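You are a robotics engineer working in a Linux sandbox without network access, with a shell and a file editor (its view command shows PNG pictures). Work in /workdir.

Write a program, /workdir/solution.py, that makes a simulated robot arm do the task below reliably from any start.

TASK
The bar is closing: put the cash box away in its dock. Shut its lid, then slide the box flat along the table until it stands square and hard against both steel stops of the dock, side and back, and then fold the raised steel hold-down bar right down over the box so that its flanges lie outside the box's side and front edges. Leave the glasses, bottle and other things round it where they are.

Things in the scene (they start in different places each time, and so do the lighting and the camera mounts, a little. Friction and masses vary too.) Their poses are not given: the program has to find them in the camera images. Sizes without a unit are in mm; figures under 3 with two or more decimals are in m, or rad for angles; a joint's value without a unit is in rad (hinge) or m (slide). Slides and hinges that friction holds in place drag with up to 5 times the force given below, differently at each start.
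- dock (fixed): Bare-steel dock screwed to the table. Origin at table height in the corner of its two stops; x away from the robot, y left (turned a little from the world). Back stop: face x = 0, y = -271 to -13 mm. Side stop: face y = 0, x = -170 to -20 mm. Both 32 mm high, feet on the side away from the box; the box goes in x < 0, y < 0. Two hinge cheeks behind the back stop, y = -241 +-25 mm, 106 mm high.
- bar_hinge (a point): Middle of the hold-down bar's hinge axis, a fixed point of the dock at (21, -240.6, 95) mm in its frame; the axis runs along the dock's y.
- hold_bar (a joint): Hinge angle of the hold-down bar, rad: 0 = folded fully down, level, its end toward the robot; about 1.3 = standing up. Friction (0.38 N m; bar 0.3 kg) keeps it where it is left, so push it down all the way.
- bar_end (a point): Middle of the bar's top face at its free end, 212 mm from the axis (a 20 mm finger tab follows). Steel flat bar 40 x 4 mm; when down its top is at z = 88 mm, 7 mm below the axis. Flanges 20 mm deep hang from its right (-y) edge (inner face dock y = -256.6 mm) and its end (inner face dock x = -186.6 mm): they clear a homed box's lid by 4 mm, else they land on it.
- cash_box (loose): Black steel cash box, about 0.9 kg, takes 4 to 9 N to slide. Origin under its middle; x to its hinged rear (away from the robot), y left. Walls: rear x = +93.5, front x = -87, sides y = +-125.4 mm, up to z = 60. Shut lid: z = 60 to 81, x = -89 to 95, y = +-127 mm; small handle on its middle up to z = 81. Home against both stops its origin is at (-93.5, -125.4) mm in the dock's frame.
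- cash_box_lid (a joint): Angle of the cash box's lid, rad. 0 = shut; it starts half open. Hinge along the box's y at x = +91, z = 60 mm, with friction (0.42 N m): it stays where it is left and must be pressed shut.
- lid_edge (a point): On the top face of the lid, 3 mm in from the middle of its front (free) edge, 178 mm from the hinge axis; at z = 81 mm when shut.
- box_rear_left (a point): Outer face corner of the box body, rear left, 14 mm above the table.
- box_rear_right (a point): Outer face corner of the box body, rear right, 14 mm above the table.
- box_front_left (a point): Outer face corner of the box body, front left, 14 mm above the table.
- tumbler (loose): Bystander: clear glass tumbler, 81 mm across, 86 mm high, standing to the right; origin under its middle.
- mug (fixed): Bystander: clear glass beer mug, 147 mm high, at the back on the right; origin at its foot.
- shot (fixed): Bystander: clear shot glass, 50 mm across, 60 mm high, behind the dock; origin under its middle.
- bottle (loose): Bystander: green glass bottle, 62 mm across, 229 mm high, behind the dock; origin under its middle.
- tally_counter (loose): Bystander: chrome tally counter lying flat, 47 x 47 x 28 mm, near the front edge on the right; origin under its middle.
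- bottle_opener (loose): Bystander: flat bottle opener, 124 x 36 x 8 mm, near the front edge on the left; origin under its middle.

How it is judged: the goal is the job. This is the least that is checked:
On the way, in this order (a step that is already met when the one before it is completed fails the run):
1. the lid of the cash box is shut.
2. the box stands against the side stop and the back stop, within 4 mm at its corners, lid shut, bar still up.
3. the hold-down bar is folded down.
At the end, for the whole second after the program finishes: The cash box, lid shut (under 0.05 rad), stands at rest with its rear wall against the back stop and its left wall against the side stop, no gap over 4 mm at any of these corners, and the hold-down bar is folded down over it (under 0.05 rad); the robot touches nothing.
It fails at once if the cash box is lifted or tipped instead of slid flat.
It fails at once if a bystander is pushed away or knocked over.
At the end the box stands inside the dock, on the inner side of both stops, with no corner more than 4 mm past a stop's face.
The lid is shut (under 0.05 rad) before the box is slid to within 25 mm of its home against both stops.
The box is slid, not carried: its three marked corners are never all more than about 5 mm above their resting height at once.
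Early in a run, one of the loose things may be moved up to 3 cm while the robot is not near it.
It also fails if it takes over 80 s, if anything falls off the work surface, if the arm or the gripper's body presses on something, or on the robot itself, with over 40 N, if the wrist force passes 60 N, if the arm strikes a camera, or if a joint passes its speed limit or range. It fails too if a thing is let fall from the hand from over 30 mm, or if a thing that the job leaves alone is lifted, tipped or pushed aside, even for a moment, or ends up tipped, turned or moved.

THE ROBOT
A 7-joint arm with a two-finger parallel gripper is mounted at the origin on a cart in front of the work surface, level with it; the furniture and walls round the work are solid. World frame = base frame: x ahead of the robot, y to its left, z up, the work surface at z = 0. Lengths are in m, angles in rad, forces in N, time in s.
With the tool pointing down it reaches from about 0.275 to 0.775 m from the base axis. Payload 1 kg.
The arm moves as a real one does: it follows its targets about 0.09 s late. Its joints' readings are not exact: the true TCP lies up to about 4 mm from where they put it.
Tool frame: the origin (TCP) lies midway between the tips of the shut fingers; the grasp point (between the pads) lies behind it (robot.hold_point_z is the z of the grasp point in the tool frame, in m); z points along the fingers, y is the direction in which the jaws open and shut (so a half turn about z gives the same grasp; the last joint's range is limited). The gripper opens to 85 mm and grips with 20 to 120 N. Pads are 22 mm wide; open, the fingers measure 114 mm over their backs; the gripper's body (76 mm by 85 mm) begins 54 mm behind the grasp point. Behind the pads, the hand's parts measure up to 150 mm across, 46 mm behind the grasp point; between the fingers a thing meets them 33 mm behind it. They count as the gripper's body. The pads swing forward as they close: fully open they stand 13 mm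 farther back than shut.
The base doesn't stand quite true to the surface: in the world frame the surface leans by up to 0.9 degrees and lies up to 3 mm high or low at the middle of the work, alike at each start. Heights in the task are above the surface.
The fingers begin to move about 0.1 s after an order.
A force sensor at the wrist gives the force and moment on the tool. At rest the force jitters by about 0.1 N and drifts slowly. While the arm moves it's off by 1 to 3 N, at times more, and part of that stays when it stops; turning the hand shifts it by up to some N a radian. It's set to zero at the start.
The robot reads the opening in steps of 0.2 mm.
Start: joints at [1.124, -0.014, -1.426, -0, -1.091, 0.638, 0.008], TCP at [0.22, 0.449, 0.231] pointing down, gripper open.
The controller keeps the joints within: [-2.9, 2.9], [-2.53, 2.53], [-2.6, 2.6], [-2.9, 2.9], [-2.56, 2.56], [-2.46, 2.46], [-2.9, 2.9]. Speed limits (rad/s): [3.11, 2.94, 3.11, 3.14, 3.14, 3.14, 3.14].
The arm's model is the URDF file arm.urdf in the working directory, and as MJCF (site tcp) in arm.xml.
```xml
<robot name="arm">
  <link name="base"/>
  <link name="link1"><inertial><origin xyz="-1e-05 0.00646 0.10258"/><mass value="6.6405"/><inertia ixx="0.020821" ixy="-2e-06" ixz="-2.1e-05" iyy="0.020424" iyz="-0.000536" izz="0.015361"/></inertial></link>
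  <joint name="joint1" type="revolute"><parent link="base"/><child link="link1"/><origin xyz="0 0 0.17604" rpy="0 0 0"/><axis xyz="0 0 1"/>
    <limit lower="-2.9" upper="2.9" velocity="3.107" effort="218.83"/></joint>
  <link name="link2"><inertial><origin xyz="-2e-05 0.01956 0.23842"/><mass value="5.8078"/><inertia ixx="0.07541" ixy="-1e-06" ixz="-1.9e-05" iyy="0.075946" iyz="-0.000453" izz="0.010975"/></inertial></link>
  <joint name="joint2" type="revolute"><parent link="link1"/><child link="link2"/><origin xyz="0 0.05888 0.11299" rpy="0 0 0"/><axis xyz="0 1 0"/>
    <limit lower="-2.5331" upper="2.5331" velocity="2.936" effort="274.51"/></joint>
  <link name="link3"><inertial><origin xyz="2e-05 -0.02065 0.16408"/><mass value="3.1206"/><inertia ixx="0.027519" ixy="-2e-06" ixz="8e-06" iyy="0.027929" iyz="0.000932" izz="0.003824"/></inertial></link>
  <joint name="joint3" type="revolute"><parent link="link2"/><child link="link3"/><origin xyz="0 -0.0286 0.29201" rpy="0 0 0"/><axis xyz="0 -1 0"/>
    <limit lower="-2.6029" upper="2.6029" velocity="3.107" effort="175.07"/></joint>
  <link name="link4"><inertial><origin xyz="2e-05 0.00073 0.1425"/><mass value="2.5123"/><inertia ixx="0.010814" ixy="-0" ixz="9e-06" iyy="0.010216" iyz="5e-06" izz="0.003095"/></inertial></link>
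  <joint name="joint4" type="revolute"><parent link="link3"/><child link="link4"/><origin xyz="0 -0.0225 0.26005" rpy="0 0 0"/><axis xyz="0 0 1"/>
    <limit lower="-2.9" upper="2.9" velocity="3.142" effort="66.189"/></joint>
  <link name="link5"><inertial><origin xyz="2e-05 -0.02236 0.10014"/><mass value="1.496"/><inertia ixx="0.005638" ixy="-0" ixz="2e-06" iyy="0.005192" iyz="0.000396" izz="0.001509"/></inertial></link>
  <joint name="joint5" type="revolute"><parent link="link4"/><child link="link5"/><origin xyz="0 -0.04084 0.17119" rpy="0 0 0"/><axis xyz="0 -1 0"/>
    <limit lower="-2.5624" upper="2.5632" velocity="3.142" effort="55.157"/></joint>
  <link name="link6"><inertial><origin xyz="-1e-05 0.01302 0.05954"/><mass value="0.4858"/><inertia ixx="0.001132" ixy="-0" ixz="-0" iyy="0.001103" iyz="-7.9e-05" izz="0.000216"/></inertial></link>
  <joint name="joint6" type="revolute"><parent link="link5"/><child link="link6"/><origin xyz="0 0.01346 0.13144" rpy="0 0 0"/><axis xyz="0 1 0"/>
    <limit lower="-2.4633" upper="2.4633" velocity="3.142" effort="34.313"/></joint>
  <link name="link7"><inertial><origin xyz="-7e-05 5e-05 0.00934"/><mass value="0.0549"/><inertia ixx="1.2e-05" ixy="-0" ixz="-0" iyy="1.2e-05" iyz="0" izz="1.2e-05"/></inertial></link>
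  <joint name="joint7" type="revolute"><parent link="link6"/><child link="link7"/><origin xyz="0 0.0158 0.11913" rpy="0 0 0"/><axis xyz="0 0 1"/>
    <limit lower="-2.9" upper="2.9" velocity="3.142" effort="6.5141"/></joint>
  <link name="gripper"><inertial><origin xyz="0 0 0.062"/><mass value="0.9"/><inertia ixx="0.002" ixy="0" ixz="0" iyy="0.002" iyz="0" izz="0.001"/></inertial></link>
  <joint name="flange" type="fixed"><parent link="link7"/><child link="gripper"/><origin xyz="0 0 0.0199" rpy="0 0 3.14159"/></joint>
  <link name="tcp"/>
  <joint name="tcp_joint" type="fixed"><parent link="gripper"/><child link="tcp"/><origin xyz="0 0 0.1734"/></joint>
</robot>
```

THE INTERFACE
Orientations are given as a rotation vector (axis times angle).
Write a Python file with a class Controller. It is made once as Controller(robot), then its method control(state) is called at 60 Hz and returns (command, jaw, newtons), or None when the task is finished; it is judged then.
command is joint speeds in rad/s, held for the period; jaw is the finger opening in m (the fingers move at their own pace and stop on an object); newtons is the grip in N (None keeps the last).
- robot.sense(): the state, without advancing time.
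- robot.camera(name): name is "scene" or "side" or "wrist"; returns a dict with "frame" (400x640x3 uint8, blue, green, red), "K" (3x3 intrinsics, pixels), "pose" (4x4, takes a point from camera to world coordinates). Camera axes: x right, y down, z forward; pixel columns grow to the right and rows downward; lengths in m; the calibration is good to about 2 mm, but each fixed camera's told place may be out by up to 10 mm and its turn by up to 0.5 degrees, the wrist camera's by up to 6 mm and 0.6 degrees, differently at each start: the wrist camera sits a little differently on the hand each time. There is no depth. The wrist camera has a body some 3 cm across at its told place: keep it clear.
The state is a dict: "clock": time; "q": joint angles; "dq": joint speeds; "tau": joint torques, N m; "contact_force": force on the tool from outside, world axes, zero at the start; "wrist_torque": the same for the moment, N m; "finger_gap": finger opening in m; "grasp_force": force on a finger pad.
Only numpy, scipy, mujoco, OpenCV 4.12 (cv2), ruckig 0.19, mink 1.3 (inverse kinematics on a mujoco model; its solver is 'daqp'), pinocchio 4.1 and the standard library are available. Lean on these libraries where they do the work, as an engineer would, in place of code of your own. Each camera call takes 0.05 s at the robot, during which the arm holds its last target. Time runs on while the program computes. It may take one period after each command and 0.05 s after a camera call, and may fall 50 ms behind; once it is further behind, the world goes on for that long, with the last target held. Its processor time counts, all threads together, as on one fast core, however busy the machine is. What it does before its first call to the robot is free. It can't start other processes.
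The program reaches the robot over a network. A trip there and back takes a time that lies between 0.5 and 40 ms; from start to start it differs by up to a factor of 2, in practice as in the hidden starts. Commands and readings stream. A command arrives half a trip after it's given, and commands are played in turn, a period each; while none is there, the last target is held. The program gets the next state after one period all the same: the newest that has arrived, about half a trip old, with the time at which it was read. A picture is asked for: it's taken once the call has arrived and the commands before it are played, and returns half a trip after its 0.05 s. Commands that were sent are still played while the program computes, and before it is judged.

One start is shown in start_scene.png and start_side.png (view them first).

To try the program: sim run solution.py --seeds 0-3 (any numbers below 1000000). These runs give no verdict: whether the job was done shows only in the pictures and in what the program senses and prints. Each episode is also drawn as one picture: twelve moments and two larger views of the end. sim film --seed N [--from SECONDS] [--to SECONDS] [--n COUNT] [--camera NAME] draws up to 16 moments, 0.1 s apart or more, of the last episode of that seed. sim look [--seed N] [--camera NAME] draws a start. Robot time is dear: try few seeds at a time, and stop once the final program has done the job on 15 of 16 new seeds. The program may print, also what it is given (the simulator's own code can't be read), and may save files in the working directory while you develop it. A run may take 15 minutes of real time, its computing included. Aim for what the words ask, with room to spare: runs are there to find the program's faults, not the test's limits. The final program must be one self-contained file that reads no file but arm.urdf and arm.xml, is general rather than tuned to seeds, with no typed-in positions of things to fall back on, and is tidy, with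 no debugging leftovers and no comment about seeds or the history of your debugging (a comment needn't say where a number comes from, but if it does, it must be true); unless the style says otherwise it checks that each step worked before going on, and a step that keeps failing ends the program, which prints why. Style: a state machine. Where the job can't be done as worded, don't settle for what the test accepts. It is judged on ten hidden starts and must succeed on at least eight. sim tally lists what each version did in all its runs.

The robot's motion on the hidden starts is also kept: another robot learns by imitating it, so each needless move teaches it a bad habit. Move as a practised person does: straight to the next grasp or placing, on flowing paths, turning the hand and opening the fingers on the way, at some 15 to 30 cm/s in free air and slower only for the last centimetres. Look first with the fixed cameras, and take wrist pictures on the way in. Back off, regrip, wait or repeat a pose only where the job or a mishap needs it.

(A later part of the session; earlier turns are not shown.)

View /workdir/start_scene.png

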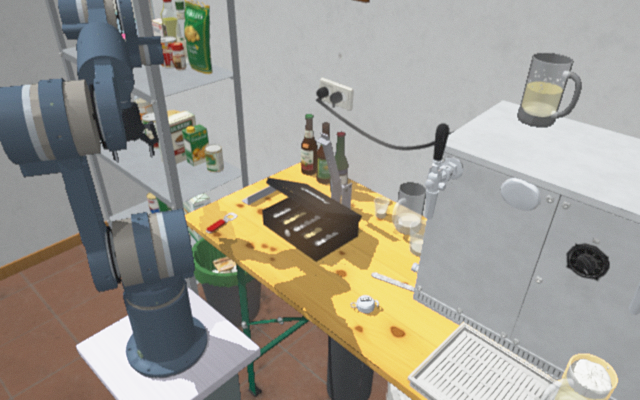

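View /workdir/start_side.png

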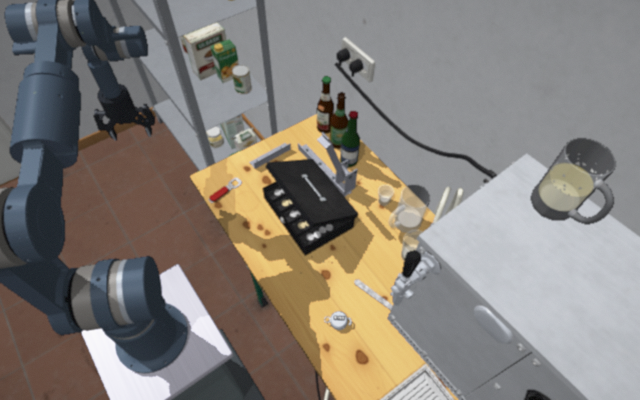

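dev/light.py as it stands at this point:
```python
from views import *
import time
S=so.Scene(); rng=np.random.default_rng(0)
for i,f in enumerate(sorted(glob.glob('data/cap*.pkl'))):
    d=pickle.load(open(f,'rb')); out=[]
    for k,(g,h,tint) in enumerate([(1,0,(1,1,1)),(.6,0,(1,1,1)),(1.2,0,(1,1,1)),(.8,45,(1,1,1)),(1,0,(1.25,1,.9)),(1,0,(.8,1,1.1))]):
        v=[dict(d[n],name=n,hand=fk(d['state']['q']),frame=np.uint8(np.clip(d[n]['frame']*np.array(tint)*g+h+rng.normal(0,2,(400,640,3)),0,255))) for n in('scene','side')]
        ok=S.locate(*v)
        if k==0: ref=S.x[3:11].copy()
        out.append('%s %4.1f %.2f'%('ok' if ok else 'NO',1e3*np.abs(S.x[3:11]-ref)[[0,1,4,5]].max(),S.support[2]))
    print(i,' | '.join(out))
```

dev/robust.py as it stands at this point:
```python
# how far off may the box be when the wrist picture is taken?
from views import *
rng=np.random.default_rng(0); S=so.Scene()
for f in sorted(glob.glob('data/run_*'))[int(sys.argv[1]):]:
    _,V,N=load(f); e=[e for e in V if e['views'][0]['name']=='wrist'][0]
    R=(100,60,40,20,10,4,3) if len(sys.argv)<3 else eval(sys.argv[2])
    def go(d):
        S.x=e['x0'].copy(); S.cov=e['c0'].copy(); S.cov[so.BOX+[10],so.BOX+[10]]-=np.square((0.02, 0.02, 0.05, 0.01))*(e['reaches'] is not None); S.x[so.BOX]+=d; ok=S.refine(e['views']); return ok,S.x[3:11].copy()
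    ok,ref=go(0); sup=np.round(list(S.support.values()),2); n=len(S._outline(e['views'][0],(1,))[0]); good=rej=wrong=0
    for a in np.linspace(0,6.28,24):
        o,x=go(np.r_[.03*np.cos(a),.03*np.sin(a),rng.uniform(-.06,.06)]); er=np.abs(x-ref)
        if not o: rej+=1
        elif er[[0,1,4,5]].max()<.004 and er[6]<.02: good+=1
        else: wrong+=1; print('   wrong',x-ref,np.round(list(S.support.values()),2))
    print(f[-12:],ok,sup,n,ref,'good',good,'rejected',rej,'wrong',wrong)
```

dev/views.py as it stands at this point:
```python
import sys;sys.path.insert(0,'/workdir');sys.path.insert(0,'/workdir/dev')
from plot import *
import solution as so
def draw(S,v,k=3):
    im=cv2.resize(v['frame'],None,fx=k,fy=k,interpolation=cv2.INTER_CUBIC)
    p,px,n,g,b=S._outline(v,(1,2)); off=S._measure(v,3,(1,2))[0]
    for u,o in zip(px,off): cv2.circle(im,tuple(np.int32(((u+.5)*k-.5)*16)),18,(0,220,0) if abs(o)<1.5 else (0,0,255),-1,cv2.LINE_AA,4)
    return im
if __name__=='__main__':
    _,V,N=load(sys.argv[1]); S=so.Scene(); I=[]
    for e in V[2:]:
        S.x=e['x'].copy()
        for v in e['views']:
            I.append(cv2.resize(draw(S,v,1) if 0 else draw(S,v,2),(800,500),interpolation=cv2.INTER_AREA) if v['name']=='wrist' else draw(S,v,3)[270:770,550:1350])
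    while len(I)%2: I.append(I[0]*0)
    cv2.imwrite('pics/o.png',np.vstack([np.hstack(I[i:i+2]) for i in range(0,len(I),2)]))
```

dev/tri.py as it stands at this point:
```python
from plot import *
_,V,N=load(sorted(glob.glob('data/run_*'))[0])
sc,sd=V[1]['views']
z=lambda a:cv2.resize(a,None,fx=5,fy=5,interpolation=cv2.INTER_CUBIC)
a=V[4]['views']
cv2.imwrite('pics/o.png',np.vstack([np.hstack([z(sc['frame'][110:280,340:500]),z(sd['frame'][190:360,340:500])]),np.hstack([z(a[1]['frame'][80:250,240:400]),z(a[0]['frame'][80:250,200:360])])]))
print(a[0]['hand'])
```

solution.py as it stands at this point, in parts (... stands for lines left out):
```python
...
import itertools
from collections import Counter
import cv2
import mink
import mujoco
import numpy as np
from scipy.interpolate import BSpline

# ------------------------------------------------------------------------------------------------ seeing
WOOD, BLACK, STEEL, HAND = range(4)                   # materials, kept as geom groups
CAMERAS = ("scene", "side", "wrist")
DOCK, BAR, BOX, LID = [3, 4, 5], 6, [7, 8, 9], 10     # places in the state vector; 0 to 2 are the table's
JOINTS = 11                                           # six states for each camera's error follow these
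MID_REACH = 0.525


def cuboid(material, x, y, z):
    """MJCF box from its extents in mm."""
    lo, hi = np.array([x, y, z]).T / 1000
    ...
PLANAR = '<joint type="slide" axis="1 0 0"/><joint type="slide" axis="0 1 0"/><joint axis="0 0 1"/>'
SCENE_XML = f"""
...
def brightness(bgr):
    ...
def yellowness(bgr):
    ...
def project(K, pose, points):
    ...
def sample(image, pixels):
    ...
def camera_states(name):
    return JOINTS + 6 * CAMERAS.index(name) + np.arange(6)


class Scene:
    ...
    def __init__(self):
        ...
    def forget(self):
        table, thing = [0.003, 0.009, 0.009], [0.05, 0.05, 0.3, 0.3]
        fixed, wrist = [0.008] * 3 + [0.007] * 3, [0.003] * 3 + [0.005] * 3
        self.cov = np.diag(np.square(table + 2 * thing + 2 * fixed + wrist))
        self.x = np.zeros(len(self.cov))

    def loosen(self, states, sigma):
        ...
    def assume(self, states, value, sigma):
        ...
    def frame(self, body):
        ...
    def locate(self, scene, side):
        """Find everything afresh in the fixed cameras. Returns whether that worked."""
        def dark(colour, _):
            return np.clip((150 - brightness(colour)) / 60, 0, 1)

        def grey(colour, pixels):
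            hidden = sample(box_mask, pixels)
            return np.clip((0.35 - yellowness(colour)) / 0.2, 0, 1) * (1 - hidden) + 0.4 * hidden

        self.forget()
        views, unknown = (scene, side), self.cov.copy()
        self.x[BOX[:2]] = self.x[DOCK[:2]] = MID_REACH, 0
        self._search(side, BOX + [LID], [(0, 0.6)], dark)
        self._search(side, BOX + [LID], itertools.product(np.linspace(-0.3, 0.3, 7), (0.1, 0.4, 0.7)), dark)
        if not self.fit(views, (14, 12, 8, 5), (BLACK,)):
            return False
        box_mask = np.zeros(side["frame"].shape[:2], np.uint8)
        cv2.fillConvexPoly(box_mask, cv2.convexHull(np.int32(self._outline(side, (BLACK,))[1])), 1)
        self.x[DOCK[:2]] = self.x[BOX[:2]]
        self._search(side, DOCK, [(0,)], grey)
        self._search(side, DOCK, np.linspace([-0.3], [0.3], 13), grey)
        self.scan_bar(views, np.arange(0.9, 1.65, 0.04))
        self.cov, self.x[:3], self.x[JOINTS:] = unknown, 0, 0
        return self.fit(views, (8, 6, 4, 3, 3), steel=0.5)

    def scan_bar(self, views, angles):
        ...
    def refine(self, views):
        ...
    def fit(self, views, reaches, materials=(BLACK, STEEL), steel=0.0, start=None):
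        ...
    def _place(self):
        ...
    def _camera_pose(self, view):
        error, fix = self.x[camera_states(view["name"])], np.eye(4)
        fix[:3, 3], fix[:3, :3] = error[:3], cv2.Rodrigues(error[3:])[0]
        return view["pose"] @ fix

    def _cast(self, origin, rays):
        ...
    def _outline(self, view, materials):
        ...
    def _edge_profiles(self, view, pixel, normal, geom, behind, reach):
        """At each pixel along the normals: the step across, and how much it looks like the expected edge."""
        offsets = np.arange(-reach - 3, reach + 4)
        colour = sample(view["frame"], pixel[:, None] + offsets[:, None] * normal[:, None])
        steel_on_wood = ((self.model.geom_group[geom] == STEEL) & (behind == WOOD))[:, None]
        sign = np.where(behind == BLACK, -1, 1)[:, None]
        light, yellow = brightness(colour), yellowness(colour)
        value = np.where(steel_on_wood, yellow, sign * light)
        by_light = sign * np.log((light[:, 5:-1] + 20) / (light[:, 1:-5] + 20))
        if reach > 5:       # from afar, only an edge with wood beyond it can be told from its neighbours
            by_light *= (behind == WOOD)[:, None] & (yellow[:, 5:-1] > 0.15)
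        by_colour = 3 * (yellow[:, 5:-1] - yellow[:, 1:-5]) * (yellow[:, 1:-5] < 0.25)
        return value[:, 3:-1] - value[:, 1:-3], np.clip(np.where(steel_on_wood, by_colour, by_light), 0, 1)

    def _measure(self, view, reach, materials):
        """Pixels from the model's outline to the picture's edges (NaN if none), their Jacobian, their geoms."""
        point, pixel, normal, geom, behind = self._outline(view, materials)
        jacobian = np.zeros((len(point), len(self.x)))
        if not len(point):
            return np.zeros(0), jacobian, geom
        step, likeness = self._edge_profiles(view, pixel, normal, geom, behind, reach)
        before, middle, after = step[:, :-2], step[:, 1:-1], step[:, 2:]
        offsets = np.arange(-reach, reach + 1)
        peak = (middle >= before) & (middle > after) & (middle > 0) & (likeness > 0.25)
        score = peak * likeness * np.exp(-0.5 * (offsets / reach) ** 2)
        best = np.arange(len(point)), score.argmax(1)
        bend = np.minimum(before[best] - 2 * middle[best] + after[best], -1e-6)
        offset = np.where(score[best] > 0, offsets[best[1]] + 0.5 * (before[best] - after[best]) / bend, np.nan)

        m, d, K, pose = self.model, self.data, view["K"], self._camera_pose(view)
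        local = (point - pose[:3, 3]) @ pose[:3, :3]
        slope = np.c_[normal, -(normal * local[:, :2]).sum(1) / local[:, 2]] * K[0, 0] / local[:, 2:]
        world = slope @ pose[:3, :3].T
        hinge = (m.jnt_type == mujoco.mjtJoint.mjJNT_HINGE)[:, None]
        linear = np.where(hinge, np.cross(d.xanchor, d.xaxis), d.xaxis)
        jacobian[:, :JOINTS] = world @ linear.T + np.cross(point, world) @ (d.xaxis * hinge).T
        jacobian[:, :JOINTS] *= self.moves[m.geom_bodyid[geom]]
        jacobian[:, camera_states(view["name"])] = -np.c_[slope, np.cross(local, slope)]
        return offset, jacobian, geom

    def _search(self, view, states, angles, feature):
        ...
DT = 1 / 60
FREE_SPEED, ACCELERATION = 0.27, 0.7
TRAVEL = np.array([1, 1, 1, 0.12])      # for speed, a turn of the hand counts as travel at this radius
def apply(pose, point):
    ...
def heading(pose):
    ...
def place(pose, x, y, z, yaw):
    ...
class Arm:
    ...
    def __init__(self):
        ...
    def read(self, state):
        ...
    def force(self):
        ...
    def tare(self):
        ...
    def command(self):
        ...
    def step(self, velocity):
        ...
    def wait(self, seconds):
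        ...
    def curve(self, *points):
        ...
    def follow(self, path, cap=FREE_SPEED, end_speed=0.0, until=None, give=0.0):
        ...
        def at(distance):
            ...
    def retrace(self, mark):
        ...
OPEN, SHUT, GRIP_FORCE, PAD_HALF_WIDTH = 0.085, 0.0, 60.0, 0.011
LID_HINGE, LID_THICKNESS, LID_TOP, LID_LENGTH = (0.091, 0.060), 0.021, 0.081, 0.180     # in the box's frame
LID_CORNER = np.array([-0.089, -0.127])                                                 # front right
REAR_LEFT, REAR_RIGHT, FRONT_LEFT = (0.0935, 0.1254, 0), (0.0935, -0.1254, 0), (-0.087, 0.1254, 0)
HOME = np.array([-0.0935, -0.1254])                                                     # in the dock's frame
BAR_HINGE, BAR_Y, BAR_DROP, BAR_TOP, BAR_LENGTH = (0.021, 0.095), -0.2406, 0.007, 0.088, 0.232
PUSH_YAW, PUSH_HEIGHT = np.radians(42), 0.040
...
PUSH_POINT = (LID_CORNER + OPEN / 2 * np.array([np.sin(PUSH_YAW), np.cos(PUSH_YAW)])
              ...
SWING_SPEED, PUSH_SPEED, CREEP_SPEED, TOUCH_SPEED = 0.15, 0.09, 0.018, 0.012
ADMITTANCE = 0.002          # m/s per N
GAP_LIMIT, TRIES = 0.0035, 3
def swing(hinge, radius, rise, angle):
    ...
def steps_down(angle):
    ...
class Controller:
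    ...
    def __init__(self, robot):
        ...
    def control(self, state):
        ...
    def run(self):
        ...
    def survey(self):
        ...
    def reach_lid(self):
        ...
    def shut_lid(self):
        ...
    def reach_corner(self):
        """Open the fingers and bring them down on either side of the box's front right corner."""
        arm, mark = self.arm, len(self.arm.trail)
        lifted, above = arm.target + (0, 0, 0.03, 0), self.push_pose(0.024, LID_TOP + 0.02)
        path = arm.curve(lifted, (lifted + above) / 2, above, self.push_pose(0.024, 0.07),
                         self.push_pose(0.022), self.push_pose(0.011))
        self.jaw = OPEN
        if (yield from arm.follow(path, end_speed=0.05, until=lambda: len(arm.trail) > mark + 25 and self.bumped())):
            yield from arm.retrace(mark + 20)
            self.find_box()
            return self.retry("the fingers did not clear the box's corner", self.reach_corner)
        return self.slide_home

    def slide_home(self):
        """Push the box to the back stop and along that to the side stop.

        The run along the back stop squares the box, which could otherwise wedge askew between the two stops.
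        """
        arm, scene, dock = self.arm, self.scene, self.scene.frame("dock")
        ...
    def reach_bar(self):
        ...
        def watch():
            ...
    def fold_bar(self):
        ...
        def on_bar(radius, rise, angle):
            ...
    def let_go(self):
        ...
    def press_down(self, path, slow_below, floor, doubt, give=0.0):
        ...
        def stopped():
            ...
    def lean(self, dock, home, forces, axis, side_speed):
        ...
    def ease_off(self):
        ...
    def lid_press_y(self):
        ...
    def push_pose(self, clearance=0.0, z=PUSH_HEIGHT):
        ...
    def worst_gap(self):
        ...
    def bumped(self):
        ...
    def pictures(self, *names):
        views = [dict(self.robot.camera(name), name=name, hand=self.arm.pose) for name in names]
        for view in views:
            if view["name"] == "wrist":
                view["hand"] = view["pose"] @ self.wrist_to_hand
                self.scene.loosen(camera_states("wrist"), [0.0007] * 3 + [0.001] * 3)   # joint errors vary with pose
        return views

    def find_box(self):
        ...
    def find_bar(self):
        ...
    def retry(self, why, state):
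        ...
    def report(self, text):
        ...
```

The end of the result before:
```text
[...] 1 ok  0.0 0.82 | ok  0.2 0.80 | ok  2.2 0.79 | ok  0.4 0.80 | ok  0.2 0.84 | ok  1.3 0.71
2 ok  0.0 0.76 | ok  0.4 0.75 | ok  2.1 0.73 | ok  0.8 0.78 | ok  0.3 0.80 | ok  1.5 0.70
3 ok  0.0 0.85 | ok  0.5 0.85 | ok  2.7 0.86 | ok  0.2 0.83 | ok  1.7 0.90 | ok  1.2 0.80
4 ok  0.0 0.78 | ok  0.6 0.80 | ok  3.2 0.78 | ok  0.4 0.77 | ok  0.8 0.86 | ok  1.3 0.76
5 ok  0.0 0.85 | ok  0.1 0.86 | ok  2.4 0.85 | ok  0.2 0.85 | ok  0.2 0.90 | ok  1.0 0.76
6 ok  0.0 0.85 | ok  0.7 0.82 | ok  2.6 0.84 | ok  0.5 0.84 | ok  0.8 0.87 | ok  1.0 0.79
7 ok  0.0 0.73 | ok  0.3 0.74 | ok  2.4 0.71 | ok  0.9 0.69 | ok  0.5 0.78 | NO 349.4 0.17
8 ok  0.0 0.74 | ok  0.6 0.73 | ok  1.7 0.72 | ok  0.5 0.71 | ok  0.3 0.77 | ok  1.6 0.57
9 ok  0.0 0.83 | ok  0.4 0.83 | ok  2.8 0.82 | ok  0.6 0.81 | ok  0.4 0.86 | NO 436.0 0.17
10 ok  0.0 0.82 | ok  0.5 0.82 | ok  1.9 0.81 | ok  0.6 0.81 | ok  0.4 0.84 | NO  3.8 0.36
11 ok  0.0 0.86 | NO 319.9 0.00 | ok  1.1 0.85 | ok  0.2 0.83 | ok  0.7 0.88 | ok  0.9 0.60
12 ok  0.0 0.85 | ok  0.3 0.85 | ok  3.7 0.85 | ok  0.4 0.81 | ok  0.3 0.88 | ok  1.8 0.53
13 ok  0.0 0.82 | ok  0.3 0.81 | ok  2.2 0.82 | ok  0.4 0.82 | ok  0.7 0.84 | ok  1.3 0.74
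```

```bash
cd /workdir; export OMP_NUM_THREADS=1 OPENBLAS_NUM_THREADS=1
python - <<'E'
s=open('solution.py').read()
def rep(a,b,n=1):
    global s
    assert s.count(a)==n,(a,s.count(a)); s=s.replace(a,b)
rep('''        def dark(colour, _):
            return np.clip((150 - brightness(colour)) / 60, 0, 1)
''','''        thumbnail = np.float32(side["frame"][::4, ::4])
        wood = np.median(thumbnail[brightness(thumbnail) - thumbnail[..., 0] >
                                   np.percentile(brightness(thumbnail) - thumbnail[..., 0], 94)], axis=0)

        def dark(colour, _):
            return np.clip((0.65 - brightness(colour) / brightness(wood)) / 0.25, 0, 1)
''')
rep('''        wood = np.median(thumbnail[brightness(thumbnail) - thumbnail[..., 0] >
                                   np.percentile(brightness(thumbnail) - thumbnail[..., 0], 94)], axis=0)
''','''        warmth = brightness(thumbnail) - thumbnail[..., 0]
        wood = np.median(thumbnail[warmth >= np.percentile(warmth, 92)], axis=0)
''')
rep("np.clip((0.35 - yellowness(colour)) / 0.2, 0, 1)","np.clip((yellowness(wood) - yellowness(colour) - 0.1) / 0.2, 0, 1)")
rep("(yellow[:, 1:-5] < 0.25)","(yellow[:, 1:-5] < 0.65 * yellow[:, 5:-1])")
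open('solution.py','w').write(s)
E
python dev/light.py; python dev/robust.py 1 | grep -v "   wrong"
cat > dev/faults.py <<'E'


# ---- fault injection: each step fails once
_T = Controller
class Controller(_T):
    done=set()
    def once(s,n):
        if n in s.done: return False
        s.done.add(n); return True
    def shut_lid(s):
        if s.once('lid'): s.scene.x[7]-=0.085          # misses the lid in front
        return (yield from super().shut_lid())
    def reach_corner(s):
        if s.once('corner'): s.scene.x[8]+=0.04         # a finger lands on the lid
        return (yield from super().reach_corner())
    def lean(s,dock,home,**k):
        if 'slide' not in s.done:                       # the push stops short
            if k['axis']==1: s.done.add('wait')
            yield
            return False
        return (yield from super().lean(dock,home,**k))
    def ease_off(s):
        s.done.add('slide'); yield from super().ease_off()
    def press_down(s,path,slow,floor,**k):
        if 'give' not in k and s.once('bar'): path=path[path[:,2]>0.17]   # the bar is left half way
        return (yield from super().press_down(path,slow,floor,**k))
E
cat solution.py dev/tail.py dev/faults.py > dev/faulty.py; sim run dev/faulty.py --seeds 5
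```

```text
0 ok  0.0 0.79 | ok  0.2 0.78 | ok  1.2 0.77 | ok  0.5 0.74 | ok  0.2 0.81 | ok  0.8 0.69
1 ok  0.0 0.83 | ok  0.3 0.80 | ok  2.2 0.79 | ok  0.7 0.77 | ok  0.3 0.84 | ok  1.2 0.75
2 ok  0.0 0.76 | ok  0.2 0.74 | ok  2.3 0.74 | ok  0.7 0.76 | ok  0.3 0.81 | ok  1.4 0.70
3 ok  0.0 0.85 | ok  0.2 0.86 | ok  2.5 0.85 | ok  0.3 0.81 | ok  0.3 0.90 | ok  0.8 0.79
4 ok  0.0 0.80 | ok  0.6 0.81 | ok  3.2 0.78 | ok  0.5 0.77 | ok  0.7 0.86 | ok  1.5 0.75
5 ok  0.0 0.86 | ok  0.2 0.87 | ok  2.5 0.85 | ok  0.2 0.84 | ok  0.2 0.90 | ok  1.0 0.79
6 ok  0.0 0.84 | ok  0.7 0.83 | ok  2.6 0.83 | ok  0.4 0.82 | ok  0.7 0.88 | ok  1.0 0.76
7 ok  0.0 0.74 | ok  0.3 0.74 | ok  2.8 0.73 | ok  0.9 0.70 | ok  0.5 0.80 | ok  1.2 0.62
8 ok  0.0 0.74 | ok  0.2 0.72 | ok  2.5 0.59 | ok  0.3 0.70 | ok  0.4 0.77 | ok  1.2 0.53
9 ok  0.0 0.83 | ok  0.4 0.83 | ok  2.8 0.83 | ok  0.7 0.81 | ok  0.3 0.86 | ok  0.8 0.75
10 ok  0.0 0.83 | ok  0.2 0.81 | ok  1.8 0.81 | ok  0.5 0.80 | ok  0.3 0.84 | ok  0.8 0.74
11 ok  0.0 0.86 | ok  0.3 0.85 | ok  1.1 0.85 | ok  0.4 0.83 | ok  0.4 0.89 | ok  0.4 0.79
12 ok  0.0 0.84 | ok  0.7 0.86 | ok  3.4 0.83 | ok  0.6 0.81 | ok  0.4 0.87 | ok  2.1 0.71
13 ok  0.0 0.83 | ok  0.2 0.80 | ok  2.0 0.81 | ok  0.4 0.82 | ok  0.5 0.84 | ok  1.0 0.74
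39374439.pkl True [0.98 0.98] 59 [ 0.6948  0.2876 -0.0772  1.4056  0.5524  0.097  -0.0297  0.6142] good 24 rejected 0 wrong 0
37679409.pkl True [1.   0.87] 63 [ 0.6869  0.2882  0.0103  1.2554  0.5512  0.0323 -0.0552  0.6722] good 24 rejected 0 wrong 0
33017421.pkl True [1.   0.88] 67 [0.6909 0.3425 0.0746 1.241  0.575  0.078  0.0574 0.6156] good 24 rejected 0 wrong 0
53431785.pkl True [1.   0.94] 54 [ 0.6993  0.2865 -0.0582  1.4029  0.5509  0.0078  0.0138  0.5787] good 24 rejected 0 wrong 0
08432345.pkl True [1.   0.94] 62 [0.6912 0.3425 0.0722 1.2424 0.5749 0.0786 0.0582 0.6144] good 24 rejected 0 wrong 0
23619639.pkl True [1.   0.89] 55 [ 0.6988  0.2868 -0.0555  1.4011  0.5507  0.0088  0.0138  0.5804] good 16 rejected 0 wrong 8
35968490.pkl True [1.   0.98] 59 [ 0.694   0.288  -0.0782  1.4092  0.5517  0.0975 -0.0295  0.6168] good 24 rejected 0 wrong 0
00223674.pkl True [1.   0.86] 61 [ 0.6876  0.2876  0.0064  1.2591  0.551   0.0325 -0.0544  0.6726] good 24 rejected 0 wrong 0
seed 5: stopped at 12.84 s: the force at the wrist passed 60 N (12.84 s, 0.17 s of it while the program computed)
  peaks (forces smoothed over 0.04 s; joint_speed as a share of its limit): {'wrist_N': 87.52, 'joint_speed': 0.2}
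  printed:
            fit scsi True 59ms [0.94 0.84] dock [ 0.71   0.35  -0.026  1.402] box [ 0.56   0.091 -0.122  0.463] gap [ 48.9 136.8] -0.096
            fit wr True 7ms [0.84 0.9 ] dock [ 0.705  0.332 -0.038  1.412] box [ 0.556  0.077 -0.129  0.462] gap [ 45.  134.5] -0.092
            5.9 press height inf mm [-0.2  0.4 -0. ]
      8.9 s  the lid did not shut; trying again
            fit scsi True 40ms [0.94 0.8 ] dock [ 0.709  0.349 -0.026  1.403] box [ 0.56   0.091 -0.122  0.464] gap [ 48.6 136.2] -0.096
            fit wr True 11ms [0.88 0.88] dock [ 0.704  0.332 -0.037  1.413] box [ 0.556  0.077 -0.128  0.462] gap [ 45.4 134.3] -0.091
            11.8 press height 4.9 mm [-3.6  0.1 16.4]
            fit scwr True 20ms [0.99 0.76] dock [ 0.704  0.332 -0.036  1.413] box [ 0.556  0.078 -0.126 -0.   ] gap [ 45.3 134.1] -0.090
seed 5 drawn, picture: /workdir/pics/film_25_5.png
1 run
```

```bash
cd /workdir; export OMP_NUM_THREADS=1 OPENBLAS_NUM_THREADS=1
cat > dev/margin.py <<'E'
from views import *
def margin(f):
    (t,tg,P,Fr,F,gap,cpu,q,M),V,N=load(f); T=dict((n,a) for a,n in N[::-1])
    if 'slide_home' not in T: return
    S=so.Scene(); S.x=[e for e in V if e['t']<=T['reach_corner']][-1]['x']; B=np.linalg.inv(S.frame('box'))
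    k=(t>T['reach_corner'])&(t<T['slide_home']+.3); loc=np.array([so.apply(B,p[:3,3]) for p in P[k]])
    i=(loc[:,2]<.076)&(loc[:,2]>.064); c=(so.PUSH_POINT-loc[i,:2]).min(0)
    return 'pad clearance at lid level %s mm, jaw then %.0f, lowest TCP %.0f'%(np.round(c*1e3),gap[k][i].min()*1e3,loc[:,2].min()*1e3)
if __name__=='__main__':
  for f in sorted(glob.glob('data/run_*'))[int(sys.argv[1]):]: print(f[-12:],margin(f))
E
python dev/margin.py 5
python - <<'E'
s=open('dev/faults.py').read()
s=s.replace("        if s.once('lid'): s.scene.x[7]-=0.085          # misses the lid in front\n","")
a=s.index("    def reach_corner");b=s.index("    def lean")
s=s[:a]+'''    def bumped(s):
        return super().bumped() or (s.arm.pose[2,3]<0.075 and s.once('corner'))
'''+s[b:]
open('dev/faults.py','w').write(s)
E
cat solution.py dev/tail.py dev/faults.py > dev/faulty.py; sim run dev/faulty.py --seeds 5
```

```text
08432345.pkl pad clearance at lid level [15. 24.] mm, jaw then 85, lowest TCP 40
23619639.pkl pad clearance at lid level [15. 24.] mm, jaw then 85, lowest TCP 42
35968490.pkl pad clearance at lid level [14. 23.] mm, jaw then 85, lowest TCP 39
00223674.pkl pad clearance at lid level [15. 24.] mm, jaw then 85, lowest TCP 40
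seed 5: ran (25.05 s, 0.24 s of it while the program computed)
  peaks (forces smoothed over 0.04 s; joint_speed as a share of its limit): {'wrist_N': 31.71, 'joint_speed': 0.38}
  printed:
            fit scsi True 35ms [0.94 0.84] dock [ 0.71   0.35  -0.026  1.402] box [ 0.56   0.091 -0.122  0.463] gap [ 48.9 136.8] -0.096
            fit wr True 7ms [0.84 0.9 ] dock [ 0.705  0.332 -0.038  1.412] box [ 0.556  0.077 -0.129  0.462] gap [ 44.9 134.5] -0.091
            4.4 press height 5.0 mm [-3.6 -1.4 18.1]
            fit scwr True 24ms [0.98 0.76] dock [ 0.705  0.332 -0.037  1.412] box [ 0.556  0.077 -0.125 -0.   ] gap [ 45.3 134.4] -0.088
            fit scsi True 32ms [0.94 0.74] dock [ 0.705  0.332 -0.037  1.413] box [ 0.556  0.077 -0.125 -0.   ] gap [ 45.8 135. ] -0.089
      6.7 s  the fingers did not clear the box's corner; trying again
            fit scsi True 32ms [0.84 0.7 ] dock [ 0.705  0.332 -0.037  1.412] box [ 0.603  0.157 -0.035 -0.   ] gap [ 2.  52.8] 0.002
            fit scsi True 36ms [0.9 0.6] dock [ 0.705  0.332 -0.036  1.412] box [ 0.603  0.158 -0.034 -0.   ] gap [ 2.2 52.3] 0.002
     10.4 s  the box is not against both stops; trying again
            10.8 lean True [ 6.5 54.8] [-10.6  -6.    7.5]
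            12.6 lean True [6.7 3.6] [ -6.5 -24.4   0.2]
            12.9 lean True [6.6 4.1] [-19.1  -9.7   7.5]
            fit scsi True 35ms [0.94 0.76] dock [ 0.705  0.332 -0.036  1.411] box [ 0.605  0.209 -0.033 -0.001] gap [2.1 1.4] 0.003
            17.5 press height inf mm [ 0.  -3.5  3.3]
            fit scsi True 15ms [0.97 0.84] dock [ 0.705  0.332 -0.036  0.433] box [ 0.605  0.209 -0.031 -0.001] gap [2.3 1.4] 0.006
     20.1 s  the bar did not go right down; trying again
            22.9 press height 0.1 mm [-1.9 -2.4 20.7]
            fit scsi True 33ms [0.96 0.87] dock [ 0.705  0.332 -0.036 -0.01 ] box [ 0.604  0.209 -0.033 -0.001] gap [2.5 1.3] 0.003
     23.6 s  done: bar at -0.010 rad, box within 2.9 mm of its stops
            log data/run_1799224270372930305.pkl
seed 5 drawn, picture: /workdir/pics/film_26_5.png
1 run
```

```bash
cd /workdir; export OMP_NUM_THREADS=1 OPENBLAS_NUM_THREADS=1
cat > dev/replay.py <<'E'
from views import *
for f in sorted(glob.glob('data/run_*'))[int(sys.argv[1]):]:
    _,V,N=load(f); c=so.Controller(None); S=c.scene; seen=set(); out=''; stage=0
    for e in V:
        key=id(e['views'][0])
        if key in seen: continue
        seen.add(key); v=e['views']; R=e['reaches']
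        if any(w['name']=='wrist' for w in v): S.loosen(so.camera_states('wrist')[:6],[0.0007]*3+[0.001]*3)
        if stage==0: ok=S.locate(*v); stage=1; continue
        if len(v)==1: ok=S.refine(v); out+=' wr %d %.2f %.2f'%(ok,*S.support.values()); continue
        if R==(20,10,5,3): S.loosen(so.BOX,(.01,.01,.05)); S.assume(so.LID,0,.002); ok=S.fit(v,R); out+=' lid %d %.2f %.2f'%(ok,*S.support.values()); continue
        if R==(12,6,4,3): S.assume(so.BOX,e['x0'][so.BOX],(.02,.02,.1)); ok=S.fit(v,R)
        elif R==(8,5,3,3): S.assume(so.BAR,0,.2); S.loosen(so.BOX,(.005,.005,.02)); ok=S.fit(v,R)
        else: continue
        rel=np.linalg.inv(S.frame('dock'))@S.frame('box'); out+=' | %d %.2f gap %4.1f %4.1f %6.3f worst %.1f'%(ok,S.support[1],*(1e3*(so.HOME-rel[:2,3])),so.heading(rel),c.worst_gap()*1e3)
    print(f[-10:-4],out,'bar %.3f'%S.x[6],np.round(S.x[[17,18,25,26,33,34]],2) if len(S.x)>30 else '')
E
python dev/replay.py 5
cp solution.py dev/before_bias.py
python - <<'E'
s=open('solution.py').read()
def rep(a,b,n=1):
    global s
    assert s.count(a)==n,(a,s.count(a)); s=s.replace(a,b)
rep("# six states for each camera's error follow these","# the cameras' errors follow these")
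rep('''    return JOINTS + 6 * CAMERAS.index(name) + np.arange(6)
''','''    """A camera's shift (3), its turn (3), and the pixels by which blur swells black and steel things (2)."""
    return JOINTS + 8 * CAMERAS.index(name) + np.arange(8)
''')
rep("[0.008] * 3 + [0.007] * 3, [0.003] * 3 + [0.005] * 3","[0.008] * 3 + [0.007] * 3 + [0.5] * 2, [0.003] * 3 + [0.005] * 3 + [0.3] * 2")
rep("cv2.Rodrigues(error[3:])","cv2.Rodrigues(error[3:6])")
rep('''        jacobian[:, camera_states(view["name"])] = -np.c_[slope, np.cross(local, slope)]
        return offset, jacobian, geom
''','''        states, swells = camera_states(view["name"]), m.geom_group[geom][:, None] == (BLACK, STEEL)
        jacobian[:, states] = np.c_[-slope, -np.cross(local, slope), swells]
        return offset - swells @ self.x[states[6:]], jacobian, geom
''')
rep('camera_states("wrist"), [0.0007]','camera_states("wrist")[:6], [0.0007]')
open('solution.py','w').write(s)
E
python dev/replay.py 5
```

```text
432345  wr 1 1.00 0.94 lid 1 0.99 0.93 | 1 0.92 gap  1.1  1.1  0.001 worst 1.3 | 1 0.94 gap  1.2  0.6  0.000 worst 1.2 bar -0.009 
619639  wr 1 1.00 0.89 lid 1 1.00 0.84 | 1 0.92 gap  1.4  1.1  0.002 worst 1.7 | 1 0.95 gap  1.8  1.1  0.002 worst 2.0 bar -0.002 
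968490  wr 1 1.00 0.98 lid 1 0.97 0.62 | 1 0.92 gap -0.3 -1.0 -0.004 worst 1.4 | 1 0.95 gap -0.0 -0.9 -0.005 worst 1.3 bar 0.012 
223674  wr 1 1.00 0.86 lid 1 0.99 0.94 | 1 0.93 gap  0.3  1.6  0.003 worst 1.8 | 1 0.95 gap  0.6  1.4  0.002 worst 1.6 bar -0.005 
930305  wr 1 0.84 0.90 lid 1 0.98 0.76 | 1 0.84 gap  1.9 52.9  0.002 worst 53.0 | 1 0.94 gap  2.0  1.4  0.003 worst 2.3 | 1 0.96 gap  2.4  1.4  0.002 worst 2.6 bar -0.010 
432345  wr 1 1.00 0.89 lid 1 0.99 0.93 | 1 0.92 gap  0.8  1.3  0.000 worst 1.3 | 1 0.93 gap  0.9  1.0 -0.002 worst 1.2 bar -0.001 [-0.73 -0.11 -0.56 -0.25 -0.05 -0.14]
619639  wr 1 1.00 0.91 lid 1 1.00 0.85 | 1 0.92 gap  1.3  1.4  0.002 worst 1.5 | 1 0.95 gap  1.6  1.4  0.001 worst 1.7 bar 0.001 [-0.42 -0.14 -0.41 -0.25 -0.07 -0.12]
968490  wr 1 1.00 0.98 lid 1 0.96 0.67 | 1 0.92 gap -0.2  0.2 -0.003 worst 0.6 | 1 0.97 gap  0.1  0.3 -0.004 worst 0.7 bar 0.013 [-0.34  0.09 -0.58 -0.21 -0.09  0.01]
223674  wr 1 1.00 0.86 lid 1 0.99 0.95 | 1 0.93 gap  0.6  2.0  0.001 worst 2.1 | 1 0.95 gap  0.8  1.7 -0.001 worst 1.8 bar -0.001 [-0.61 -0.25 -0.49 -0.38 -0.04 -0.15]
930305  wr 1 0.83 0.90 lid 1 0.98 0.77 | 1 0.85 gap  2.6 53.5  0.001 worst 53.6 | 1 0.93 gap  2.3  2.1  0.005 worst 2.9 | 1 0.97 gap  2.6  2.1  0.002 worst 2.9 bar -0.006 [-0.53 -0.14 -0.5  -0.32 -0.05  0.03]
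```

```bash
cd /workdir; cat > dev/v3.py <<'E'
from views import *
_,V,N=load(sorted(glob.glob('data/run_*'))[-1]); S=so.Scene(); S.locate(*V[0]['views']); w=[e for e in V if len(e['views'])==1][0]['views']; S.refine(w); a=draw(S,w[0],3)[:900,500:1920]
print(S.x)
v=[e for e in V if e['reaches']==(20,10,5,3)][0]['views']; S.loosen(so.BOX,(.01,.01,.05)); S.assume(so.LID,0,.002); S.fit(v,(20,10,5,3)); print(S.x)
b=cv2.resize(draw(S,v[1],3),(1420,888),interpolation=cv2.INTER_AREA)
cv2.imwrite('pics/o.png',np.vstack([a,b]))
E
python dev/v3.py
```

View /workdir/pics/o.png

```text
[-0.0004 -0.0014  0.0028  0.7035  0.3303 -0.0369  1.4106  0.5555  0.0758 -0.1285  0.4646  0.0023  0.0019 -0.0047  0.0022  0.0036  0.0028 -0.5615
 -0.0898  0.0027  0.0003  0.0008 -0.0025  0.005  -0.0009 -0.4235 -0.3381 -0.0009 -0.0004 -0.0006 -0.0001 -0.0002 -0.0017 -0.0499  0.0265]
[-0.0005 -0.0011  0.0022  0.7033  0.3304 -0.0365  1.4114  0.5549  0.076  -0.123  -0.0001  0.0019  0.0018 -0.0043  0.0023  0.0036  0.0031 -0.5638
 -0.1733  0.0027 -0.0002  0.0015 -0.0027  0.0049 -0.0009 -0.4305 -0.3396 -0.0008 -0.0002 -0.0006  0.0001 -0.0005 -0.0022 -0.0502  0.0353]
```

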